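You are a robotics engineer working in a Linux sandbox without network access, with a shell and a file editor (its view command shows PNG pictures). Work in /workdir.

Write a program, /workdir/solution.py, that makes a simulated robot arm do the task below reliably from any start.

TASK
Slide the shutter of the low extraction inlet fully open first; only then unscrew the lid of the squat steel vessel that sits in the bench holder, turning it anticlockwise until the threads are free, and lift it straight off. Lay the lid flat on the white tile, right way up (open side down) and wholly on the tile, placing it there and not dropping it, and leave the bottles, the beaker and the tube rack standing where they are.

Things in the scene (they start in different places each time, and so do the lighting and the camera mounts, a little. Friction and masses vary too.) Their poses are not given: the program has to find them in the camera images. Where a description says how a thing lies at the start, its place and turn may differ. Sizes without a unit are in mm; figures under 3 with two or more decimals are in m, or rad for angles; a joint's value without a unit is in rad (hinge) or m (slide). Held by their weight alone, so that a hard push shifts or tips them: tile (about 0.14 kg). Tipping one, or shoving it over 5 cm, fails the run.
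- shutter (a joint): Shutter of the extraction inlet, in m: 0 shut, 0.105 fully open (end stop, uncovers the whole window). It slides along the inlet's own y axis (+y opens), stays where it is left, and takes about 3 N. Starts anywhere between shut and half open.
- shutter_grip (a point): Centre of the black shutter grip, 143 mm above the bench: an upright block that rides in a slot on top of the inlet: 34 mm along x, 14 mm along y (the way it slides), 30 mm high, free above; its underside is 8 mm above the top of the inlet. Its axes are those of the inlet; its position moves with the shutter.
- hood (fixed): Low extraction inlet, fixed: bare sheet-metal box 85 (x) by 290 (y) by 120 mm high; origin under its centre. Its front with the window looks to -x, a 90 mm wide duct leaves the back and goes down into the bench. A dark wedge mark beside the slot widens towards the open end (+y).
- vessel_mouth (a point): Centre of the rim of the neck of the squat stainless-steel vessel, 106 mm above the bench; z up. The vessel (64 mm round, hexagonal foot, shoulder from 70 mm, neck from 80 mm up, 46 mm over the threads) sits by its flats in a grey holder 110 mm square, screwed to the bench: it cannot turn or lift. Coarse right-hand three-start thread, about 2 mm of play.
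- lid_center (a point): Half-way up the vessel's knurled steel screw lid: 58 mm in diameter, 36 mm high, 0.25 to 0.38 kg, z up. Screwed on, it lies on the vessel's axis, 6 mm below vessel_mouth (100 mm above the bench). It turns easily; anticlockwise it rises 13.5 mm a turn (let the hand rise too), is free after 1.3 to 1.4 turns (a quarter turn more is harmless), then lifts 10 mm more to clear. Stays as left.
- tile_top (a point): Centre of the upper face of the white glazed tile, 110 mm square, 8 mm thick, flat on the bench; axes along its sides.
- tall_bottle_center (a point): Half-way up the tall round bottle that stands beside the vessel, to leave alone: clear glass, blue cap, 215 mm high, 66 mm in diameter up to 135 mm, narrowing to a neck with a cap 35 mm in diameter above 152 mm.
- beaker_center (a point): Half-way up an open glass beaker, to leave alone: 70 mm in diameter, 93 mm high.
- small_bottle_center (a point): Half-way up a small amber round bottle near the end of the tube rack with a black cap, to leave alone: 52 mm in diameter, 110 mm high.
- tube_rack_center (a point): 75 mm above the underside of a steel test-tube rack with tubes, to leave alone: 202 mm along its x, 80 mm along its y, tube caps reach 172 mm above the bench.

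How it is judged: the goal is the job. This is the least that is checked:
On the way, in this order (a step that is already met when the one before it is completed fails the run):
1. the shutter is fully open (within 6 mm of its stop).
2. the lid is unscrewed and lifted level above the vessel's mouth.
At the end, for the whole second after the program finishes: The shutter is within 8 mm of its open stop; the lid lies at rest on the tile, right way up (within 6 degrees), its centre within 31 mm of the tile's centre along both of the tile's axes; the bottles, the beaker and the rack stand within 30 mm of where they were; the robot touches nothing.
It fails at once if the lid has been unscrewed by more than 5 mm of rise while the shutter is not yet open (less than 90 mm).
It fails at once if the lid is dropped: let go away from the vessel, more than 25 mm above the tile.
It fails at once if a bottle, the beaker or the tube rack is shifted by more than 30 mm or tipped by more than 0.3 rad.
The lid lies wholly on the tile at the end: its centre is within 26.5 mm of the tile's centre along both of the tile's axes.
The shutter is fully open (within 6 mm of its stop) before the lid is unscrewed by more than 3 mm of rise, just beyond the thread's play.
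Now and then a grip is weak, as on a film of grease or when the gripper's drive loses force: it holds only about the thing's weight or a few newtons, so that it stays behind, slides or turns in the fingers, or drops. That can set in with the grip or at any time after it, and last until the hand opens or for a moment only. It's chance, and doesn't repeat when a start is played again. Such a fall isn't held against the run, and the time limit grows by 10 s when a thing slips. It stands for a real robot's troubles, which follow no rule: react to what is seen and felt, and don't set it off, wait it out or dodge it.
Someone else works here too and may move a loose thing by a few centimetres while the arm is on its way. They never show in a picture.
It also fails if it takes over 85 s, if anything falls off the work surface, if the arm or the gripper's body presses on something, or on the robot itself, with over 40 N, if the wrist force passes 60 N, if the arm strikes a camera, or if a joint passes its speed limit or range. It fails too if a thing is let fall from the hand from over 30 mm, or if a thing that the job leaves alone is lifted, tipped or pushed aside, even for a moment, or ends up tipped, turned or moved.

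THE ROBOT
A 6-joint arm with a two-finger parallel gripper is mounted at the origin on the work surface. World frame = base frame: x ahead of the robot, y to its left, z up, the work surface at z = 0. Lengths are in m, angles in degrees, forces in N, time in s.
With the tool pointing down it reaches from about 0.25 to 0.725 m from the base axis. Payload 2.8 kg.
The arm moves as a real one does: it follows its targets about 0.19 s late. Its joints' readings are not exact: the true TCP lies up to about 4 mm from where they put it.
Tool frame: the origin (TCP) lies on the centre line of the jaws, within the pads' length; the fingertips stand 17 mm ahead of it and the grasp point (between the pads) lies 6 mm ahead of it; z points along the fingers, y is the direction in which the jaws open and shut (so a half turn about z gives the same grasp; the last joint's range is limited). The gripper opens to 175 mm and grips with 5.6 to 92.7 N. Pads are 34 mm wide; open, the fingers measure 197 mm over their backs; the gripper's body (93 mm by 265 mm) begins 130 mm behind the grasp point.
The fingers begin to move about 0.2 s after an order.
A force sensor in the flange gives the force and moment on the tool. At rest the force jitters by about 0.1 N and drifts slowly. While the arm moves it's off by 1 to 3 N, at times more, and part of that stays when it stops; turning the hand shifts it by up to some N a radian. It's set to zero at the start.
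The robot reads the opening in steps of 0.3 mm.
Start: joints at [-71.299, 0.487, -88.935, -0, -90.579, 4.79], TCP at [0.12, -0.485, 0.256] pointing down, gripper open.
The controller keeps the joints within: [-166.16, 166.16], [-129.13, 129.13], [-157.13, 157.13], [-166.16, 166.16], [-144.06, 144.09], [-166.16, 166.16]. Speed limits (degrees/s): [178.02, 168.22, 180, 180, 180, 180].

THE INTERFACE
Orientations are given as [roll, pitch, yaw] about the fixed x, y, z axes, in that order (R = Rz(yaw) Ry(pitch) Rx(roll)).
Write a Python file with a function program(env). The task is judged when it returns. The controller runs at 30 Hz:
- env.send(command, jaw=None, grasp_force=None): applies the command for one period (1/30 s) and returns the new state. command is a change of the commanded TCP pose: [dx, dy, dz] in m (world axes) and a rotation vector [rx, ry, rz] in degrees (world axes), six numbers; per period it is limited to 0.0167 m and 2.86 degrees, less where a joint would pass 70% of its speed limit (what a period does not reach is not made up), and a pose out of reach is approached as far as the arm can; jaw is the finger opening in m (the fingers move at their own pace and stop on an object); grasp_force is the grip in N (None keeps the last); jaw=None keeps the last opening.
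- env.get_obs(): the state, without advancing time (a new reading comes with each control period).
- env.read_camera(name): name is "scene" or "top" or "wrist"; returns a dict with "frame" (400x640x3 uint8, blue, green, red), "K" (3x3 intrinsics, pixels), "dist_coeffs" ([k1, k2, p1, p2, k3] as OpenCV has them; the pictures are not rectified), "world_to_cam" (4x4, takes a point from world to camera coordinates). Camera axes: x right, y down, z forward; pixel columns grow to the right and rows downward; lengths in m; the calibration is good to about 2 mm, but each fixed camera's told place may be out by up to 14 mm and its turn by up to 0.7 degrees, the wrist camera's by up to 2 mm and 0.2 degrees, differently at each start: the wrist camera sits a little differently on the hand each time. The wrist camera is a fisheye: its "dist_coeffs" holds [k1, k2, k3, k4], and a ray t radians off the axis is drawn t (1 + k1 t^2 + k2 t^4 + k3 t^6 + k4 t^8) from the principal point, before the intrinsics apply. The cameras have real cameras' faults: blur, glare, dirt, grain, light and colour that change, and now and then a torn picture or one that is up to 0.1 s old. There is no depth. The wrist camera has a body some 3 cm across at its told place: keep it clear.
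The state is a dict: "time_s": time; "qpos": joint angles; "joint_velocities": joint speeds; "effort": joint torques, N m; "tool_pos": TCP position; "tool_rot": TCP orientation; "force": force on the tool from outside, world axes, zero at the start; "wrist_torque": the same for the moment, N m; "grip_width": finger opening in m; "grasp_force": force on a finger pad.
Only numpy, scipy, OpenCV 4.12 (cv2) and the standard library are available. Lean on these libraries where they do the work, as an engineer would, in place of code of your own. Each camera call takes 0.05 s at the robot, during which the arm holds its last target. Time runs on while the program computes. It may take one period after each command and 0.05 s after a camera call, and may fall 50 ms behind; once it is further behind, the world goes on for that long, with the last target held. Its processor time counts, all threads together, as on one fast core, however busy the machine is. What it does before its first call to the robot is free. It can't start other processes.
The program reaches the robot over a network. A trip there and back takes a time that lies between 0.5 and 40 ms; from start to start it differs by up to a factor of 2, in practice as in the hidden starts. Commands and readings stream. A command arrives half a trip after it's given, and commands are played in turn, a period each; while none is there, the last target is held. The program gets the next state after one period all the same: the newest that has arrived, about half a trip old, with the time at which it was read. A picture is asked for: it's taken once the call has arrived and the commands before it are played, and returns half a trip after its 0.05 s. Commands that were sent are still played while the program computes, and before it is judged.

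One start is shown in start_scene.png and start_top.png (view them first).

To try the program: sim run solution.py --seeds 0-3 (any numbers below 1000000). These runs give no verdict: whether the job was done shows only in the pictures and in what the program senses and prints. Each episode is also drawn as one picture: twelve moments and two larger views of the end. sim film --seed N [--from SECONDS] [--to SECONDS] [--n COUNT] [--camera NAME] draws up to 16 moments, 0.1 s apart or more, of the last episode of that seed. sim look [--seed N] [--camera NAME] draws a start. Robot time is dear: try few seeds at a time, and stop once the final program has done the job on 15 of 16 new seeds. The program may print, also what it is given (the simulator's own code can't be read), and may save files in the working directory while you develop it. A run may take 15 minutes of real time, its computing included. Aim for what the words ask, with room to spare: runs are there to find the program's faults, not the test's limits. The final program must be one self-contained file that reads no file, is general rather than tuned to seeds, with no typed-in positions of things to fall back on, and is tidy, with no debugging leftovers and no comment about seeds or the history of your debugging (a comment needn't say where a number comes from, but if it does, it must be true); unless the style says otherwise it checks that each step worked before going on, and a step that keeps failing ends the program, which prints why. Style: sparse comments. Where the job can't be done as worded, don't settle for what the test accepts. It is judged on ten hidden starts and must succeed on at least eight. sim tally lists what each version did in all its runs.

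View /workdir/start_scene.png

View /workdir/start_top.png

```bash
cd /workdir; ls -la; sim --help; sim run --help; sim look --help; sim film --help; nproc; python3 -c "import cv2,scipy;print(cv2.__version__,scipy.__version__)"
```

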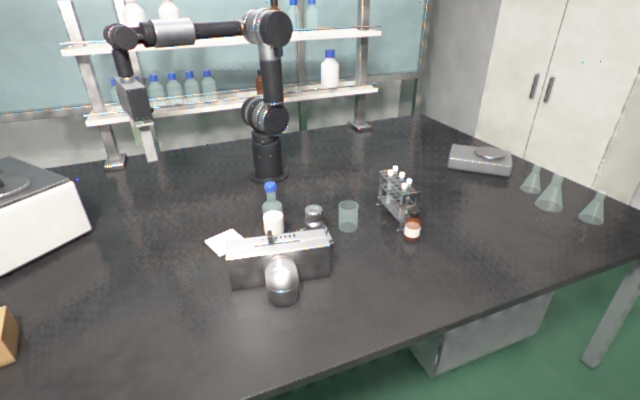

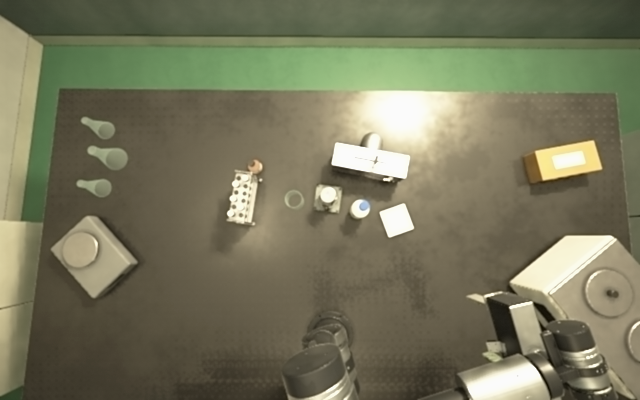

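```text
total 556
drwxr-xr-x  3 agent agent   4096 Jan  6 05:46 .
drwxr-xr-x 23 root  root    4096 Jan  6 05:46 ..
drwxr-xr-x  2 agent agent   4096 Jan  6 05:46 pics
-rw-r--r--  1 agent agent 302500 Jan  1  1970 start_scene.png
-rw-r--r--  1 agent agent 250571 Jan  1  1970 start_top.png
usage: sim [-h] {run,look,film,tally} ...

positional arguments:
  {run,look,film,tally}

options:
  -h, --help            show this help message and exit
usage: sim run [-h] [--seeds SEEDS] [--film] program

positional arguments:
  program

options:
  -h, --help     show this help message and exit
  --seeds SEEDS
  --film
usage: sim look [-h] [--seed SEED] [--camera CAMERA]

options:
  -h, --help       show this help message and exit
  --seed SEED
  --camera CAMERA
usage: sim film [-h] [--seed SEED] [--from START] [--to STOP] [--n N]
                [--camera CAMERA]

options:
  -h, --help       show this help message and exit
  --seed SEED
  --from START
  --to STOP
  --n N
  --camera CAMERA
4
4.12.0 1.16.1
```

```bash
cd /workdir; ls pics; for s in 0 1 2 3 4 5; do sim look --seed $s --camera top; done; sim look --seed 0 --camera wrist; ls pics; sim tally
```

```text
picture: /workdir/pics/look_1.png
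picture: /workdir/pics/look_2.png
picture: /workdir/pics/look_3.png
picture: /workdir/pics/look_4.png
picture: /workdir/pics/look_5.png
picture: /workdir/pics/look_6.png
picture: /workdir/pics/look_7.png
look_1.png
look_2.png
look_3.png
look_4.png
look_5.png
look_6.png
look_7.png
no runs yet
```

```bash
cd /workdir; mkdir -p dev; python3 -c "
import cv2,numpy as np
I=[cv2.imread(f'pics/look_{i}.png') for i in range(1,7)]
print(I[0].shape)
cv2.imwrite('dev/m.png',np.vstack([np.hstack(I[i:i+2]) for i in (0,2,4)]))"
```

View /workdir/dev/m.png

View /workdir/pics/look_7.png

```text
(400, 640, 3)
```

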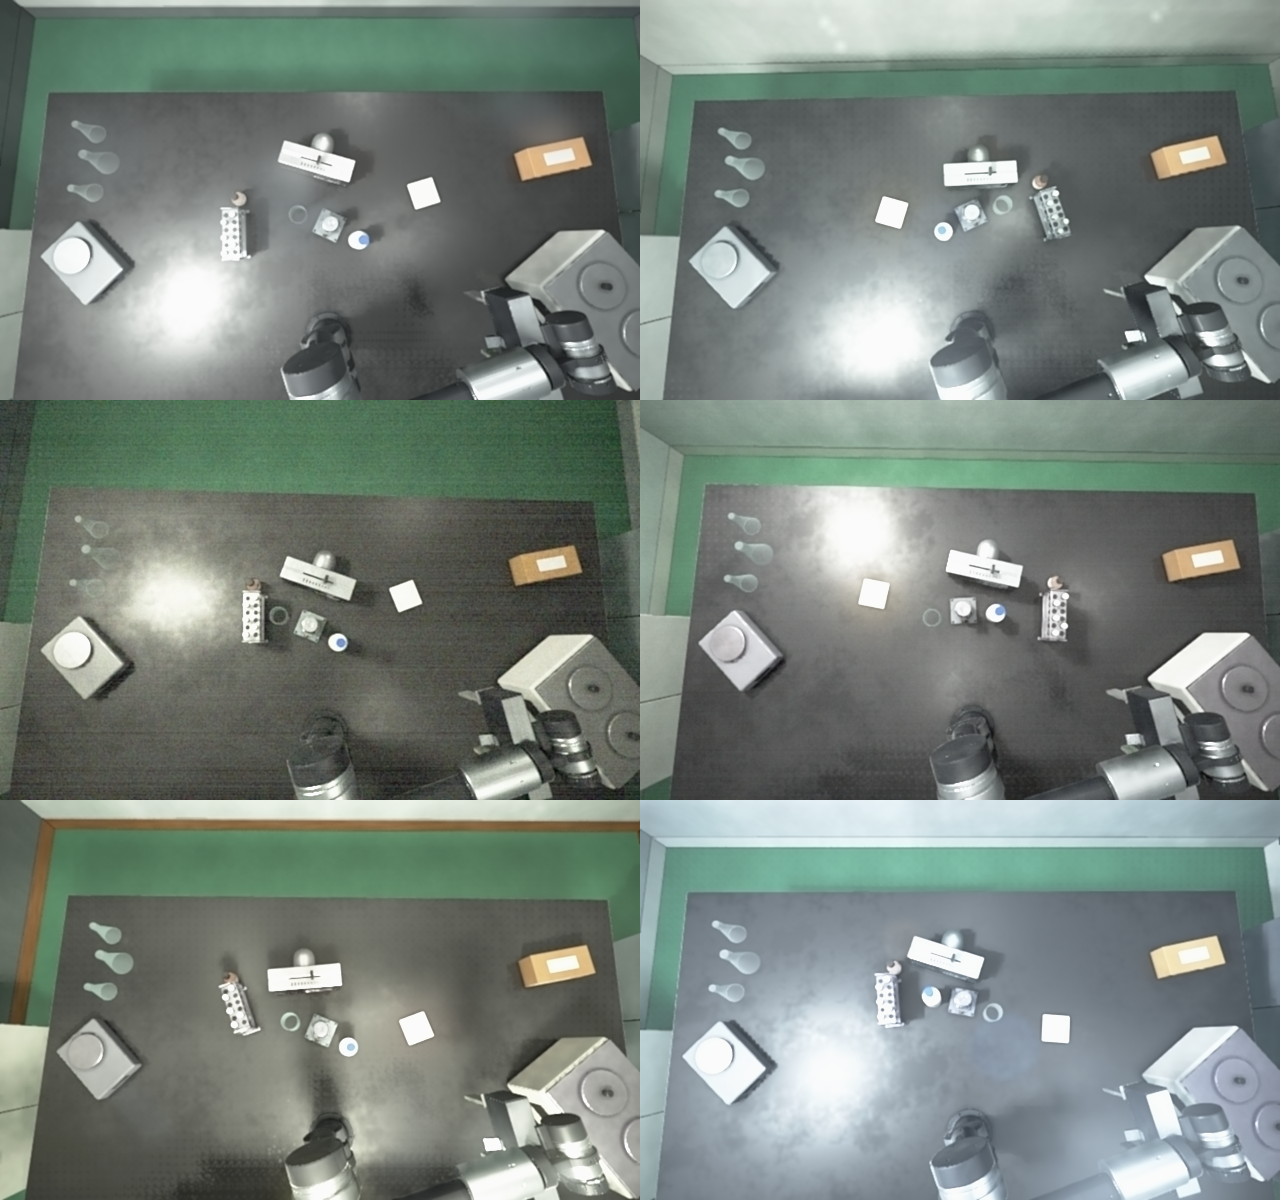

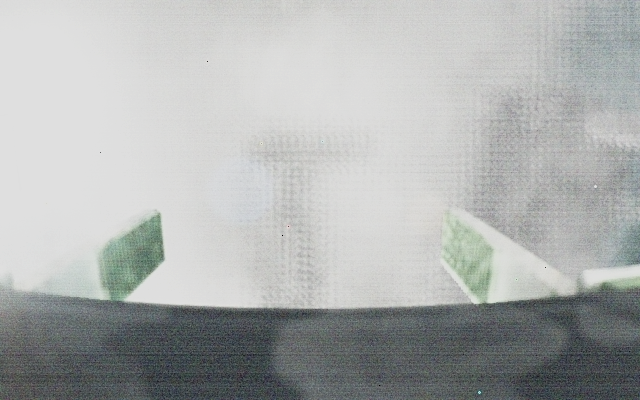

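```bash
cd /workdir; cat > dev/s0.py <<'E'
import numpy as np, pickle, time
from scipy.spatial.transform import Rotation as Rot
np.set_printoptions(precision=4,suppress=True,linewidth=150)
def program(env):
    s=env.get_obs(); print(s)
    D=[];L=[]
    def snap(n):
        c=env.read_camera(n); D.append((n,c,env.get_obs())); return c
    for n in ('scene','top','wrist'):
        c=snap(n); print(n,{k:np.array(v) for k,v in c.items() if k!='frame'}, np.linalg.inv(c['world_to_cam']))
    p=np.array(s['tool_pos'])
    def go(q,dyaw,T):
        nonlocal p
        n=int(T*30); u=np.linspace(0,1,n+1); u=u*u*(3-2*u)
        for d in np.diff(u):
            L.append(env.send(list((np.array(q)-p)*d)+[0,0,dyaw*d]))
        p=np.array(q)
        for i in range(14): L.append(env.send([0]*6))
        s=L[-1]; print(q,[np.array(s[k]) for k in('time_s','qpos','tool_pos','tool_rot','force')])
    go([0.12,-0.485,0.33],0,0.6)
    go([0.33,-0.25,0.33],40,1.5); snap('wrist')
    go([0.40,0,0.33],36,1.5); snap('wrist');snap('top');snap('scene')
    go([0.52,0,0.30],0,1); snap('wrist')
    go([0.35,0.25,0.30],0,1.3); snap('wrist')
    pickle.dump((D,L),open('dev/s0_%d.pkl'%(int(D[1][1]['frame'].sum())%100000),'wb'))
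E
sim run dev/s0.py --seeds 0; ls dev pics
```

```text
seed 0: ran (10.12 s)
  peaks (forces smoothed over 0.04 s; joint_speed as a share of its limit): {'wrist_N': 1.8, 'joint_speed': 0.24}
  printed:
    {'time_s': 0.0, 'qpos': array([-71.299 ,   0.5115, -88.9424,   0.0065, -90.5788,   4.7896]), 'joint_velocities': array([ 0.0463, -0.0374, -0.046 , -0.0365, -0.1435, -0.0041]), 'effort': array([  0.0095, -26.0513,  31.4124,  -1.2302,  -0.0139,   0.0049]), 'tool_pos': array([ 0.1202, -0.4853,  0.2552]), 'tool_rot': array([-179.9962,    0.0331,  -76.0885]), 'force': array([0., 0., 0.]), 'wrist_torque': array([-0.0001, -0.0012,  0.0007]), 'grasp_force': 0.0, 'grip_width': 0.1749}
    scene {'K': array([[362.55  ,   0.    , 317.875 ],
           [  0.    , 362.05  , 199.6333],
           [  0.    ,   0.    ,   1.    ]]), 'dist_coeffs': array([-0.0553,  0.0612, -0.0003,  0.0012, -0.0208]), 'world_to_cam': array([[ 0.3655,  0.9308,  0.0081, -0.2318],
           [ 0.4725, -0.178 , -0.8631, -0.1377],
           [-0.802 ,  0.3193, -0.5049,  1.7119],
           [ 0.    ,  0.    ,  0.    ,  1.    ]])} [[ 0.3655  0.4725 -0.802   1.5226]
     [ 0.9308 -0.178   0.3193 -0.3553]
     [ 0.0081 -0.8631 -0.5049  0.7474]
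     [ 0.      0.      0.      1.    ]]
    top {'K': array([[291.4111,   0.    , 320.6222],
           [  0.    , 291.2333, 203.5889],
           [  0.    ,   0.    ,   1.    ]]), 'dist_coeffs': array([0., 0., 0., 0., 0.]), 'world_to_cam': array([[-0.013 , -0.9999,  0.0013,  0.0355],
           [-0.9928,  0.0128, -0.1188,  0.5421],
           [ 0.1188, -0.0028, -0.9929,  1.1872],
           [ 0.    ,  0.    ,  0.    ,  1.    ]])} [[-0.013  -0.9928  0.1188  0.3977]
     [-0.9999  0.0128 -0.0028  0.032 ]
     [ 0.0013 -0.1188 -0.9929  1.2431]
     [ 0.      0.      0.      1.    ]]
    wrist {'K': array([[419.3,   0. , 319.5],
           [  0. , 419. , 199.5],
           [  0. ,   0. ,   1. ]]), 'dist_coeffs': array([-0.012,  0.   ,  0.   ,  0.   ]), 'world_to_cam': array([[-0.971 , -0.2392, -0.0004, -0.0108],
           [-0.2347,  0.9525,  0.1941,  0.4643],
           [-0.046 ,  0.1886, -0.981 ,  0.5814],
           [ 0.    ,  0.    ,  0.    ,  1.    ]])} [[-0.971  -0.2347 -0.046   0.1252]
     [-0.2392  0.9525  0.1886 -0.5545]
     [-0.0004  0.1941 -0.981   0.4802]
     [ 0.      0.      0.      1.    ]]
    [0.12, -0.485, 0.33] [array(1.25), array([-71.2989,   1.4751, -79.2987,   0.0063, -99.2422,   4.7899]), array([ 0.1201, -0.4849,  0.3298]), array([-179.9951,    0.0165,  -76.0878]), array([-0.0151,  0.0431, -0.4911])]
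    [0.33, -0.25, 0.33] [array(3.2167), array([ -31.4732,  -12.4914,  -92.2609,    0.0063, -100.2428,    4.7038]), array([ 0.329 , -0.2503,  0.3302]), array([-179.9949,    0.0127,  -36.1759]), array([-3.7317, -0.8555,  0.1466])]
    [0.4, 0, 0.33] [array(5.25), array([   5.8938,  -14.7144,  -94.0898,    0.0063, -100.654 ,    6.0712]), array([ 0.3995, -0.0007,  0.3303]), array([-179.997 ,    0.0299,   -0.1762]), array([-6.9158, -4.0909, -0.0094])]
    [0.52, 0, 0.3] [array(6.9083), array([  4.621 ,   4.0738, -79.9859,   0.0063, -95.8841,   4.6938]), array([0.5197, 0.0001, 0.3009]), array([-179.9891,   -0.0555,   -0.0722]), array([-7.0706, -2.7111, -0.1951])]
    [0.35, 0.25, 0.3] [array(8.7417), array([ 40.9755, -10.5243, -94.0571,   0.0064, -96.4031,  41.1503]), array([0.3508, 0.2494, 0.3004]), array([-179.9531,   -0.0441,   -0.1742]), array([-6.3159, -3.4849,  0.0347])]
seed 0 drawn, picture: /workdir/pics/film_1_0.png
1 run
dev:
m.png
s0.py
s0_7639.pkl

pics:
film_1_0.png
look_1.png
look_2.png
look_3.png
look_4.png
look_5.png
look_6.png
look_7.png
```

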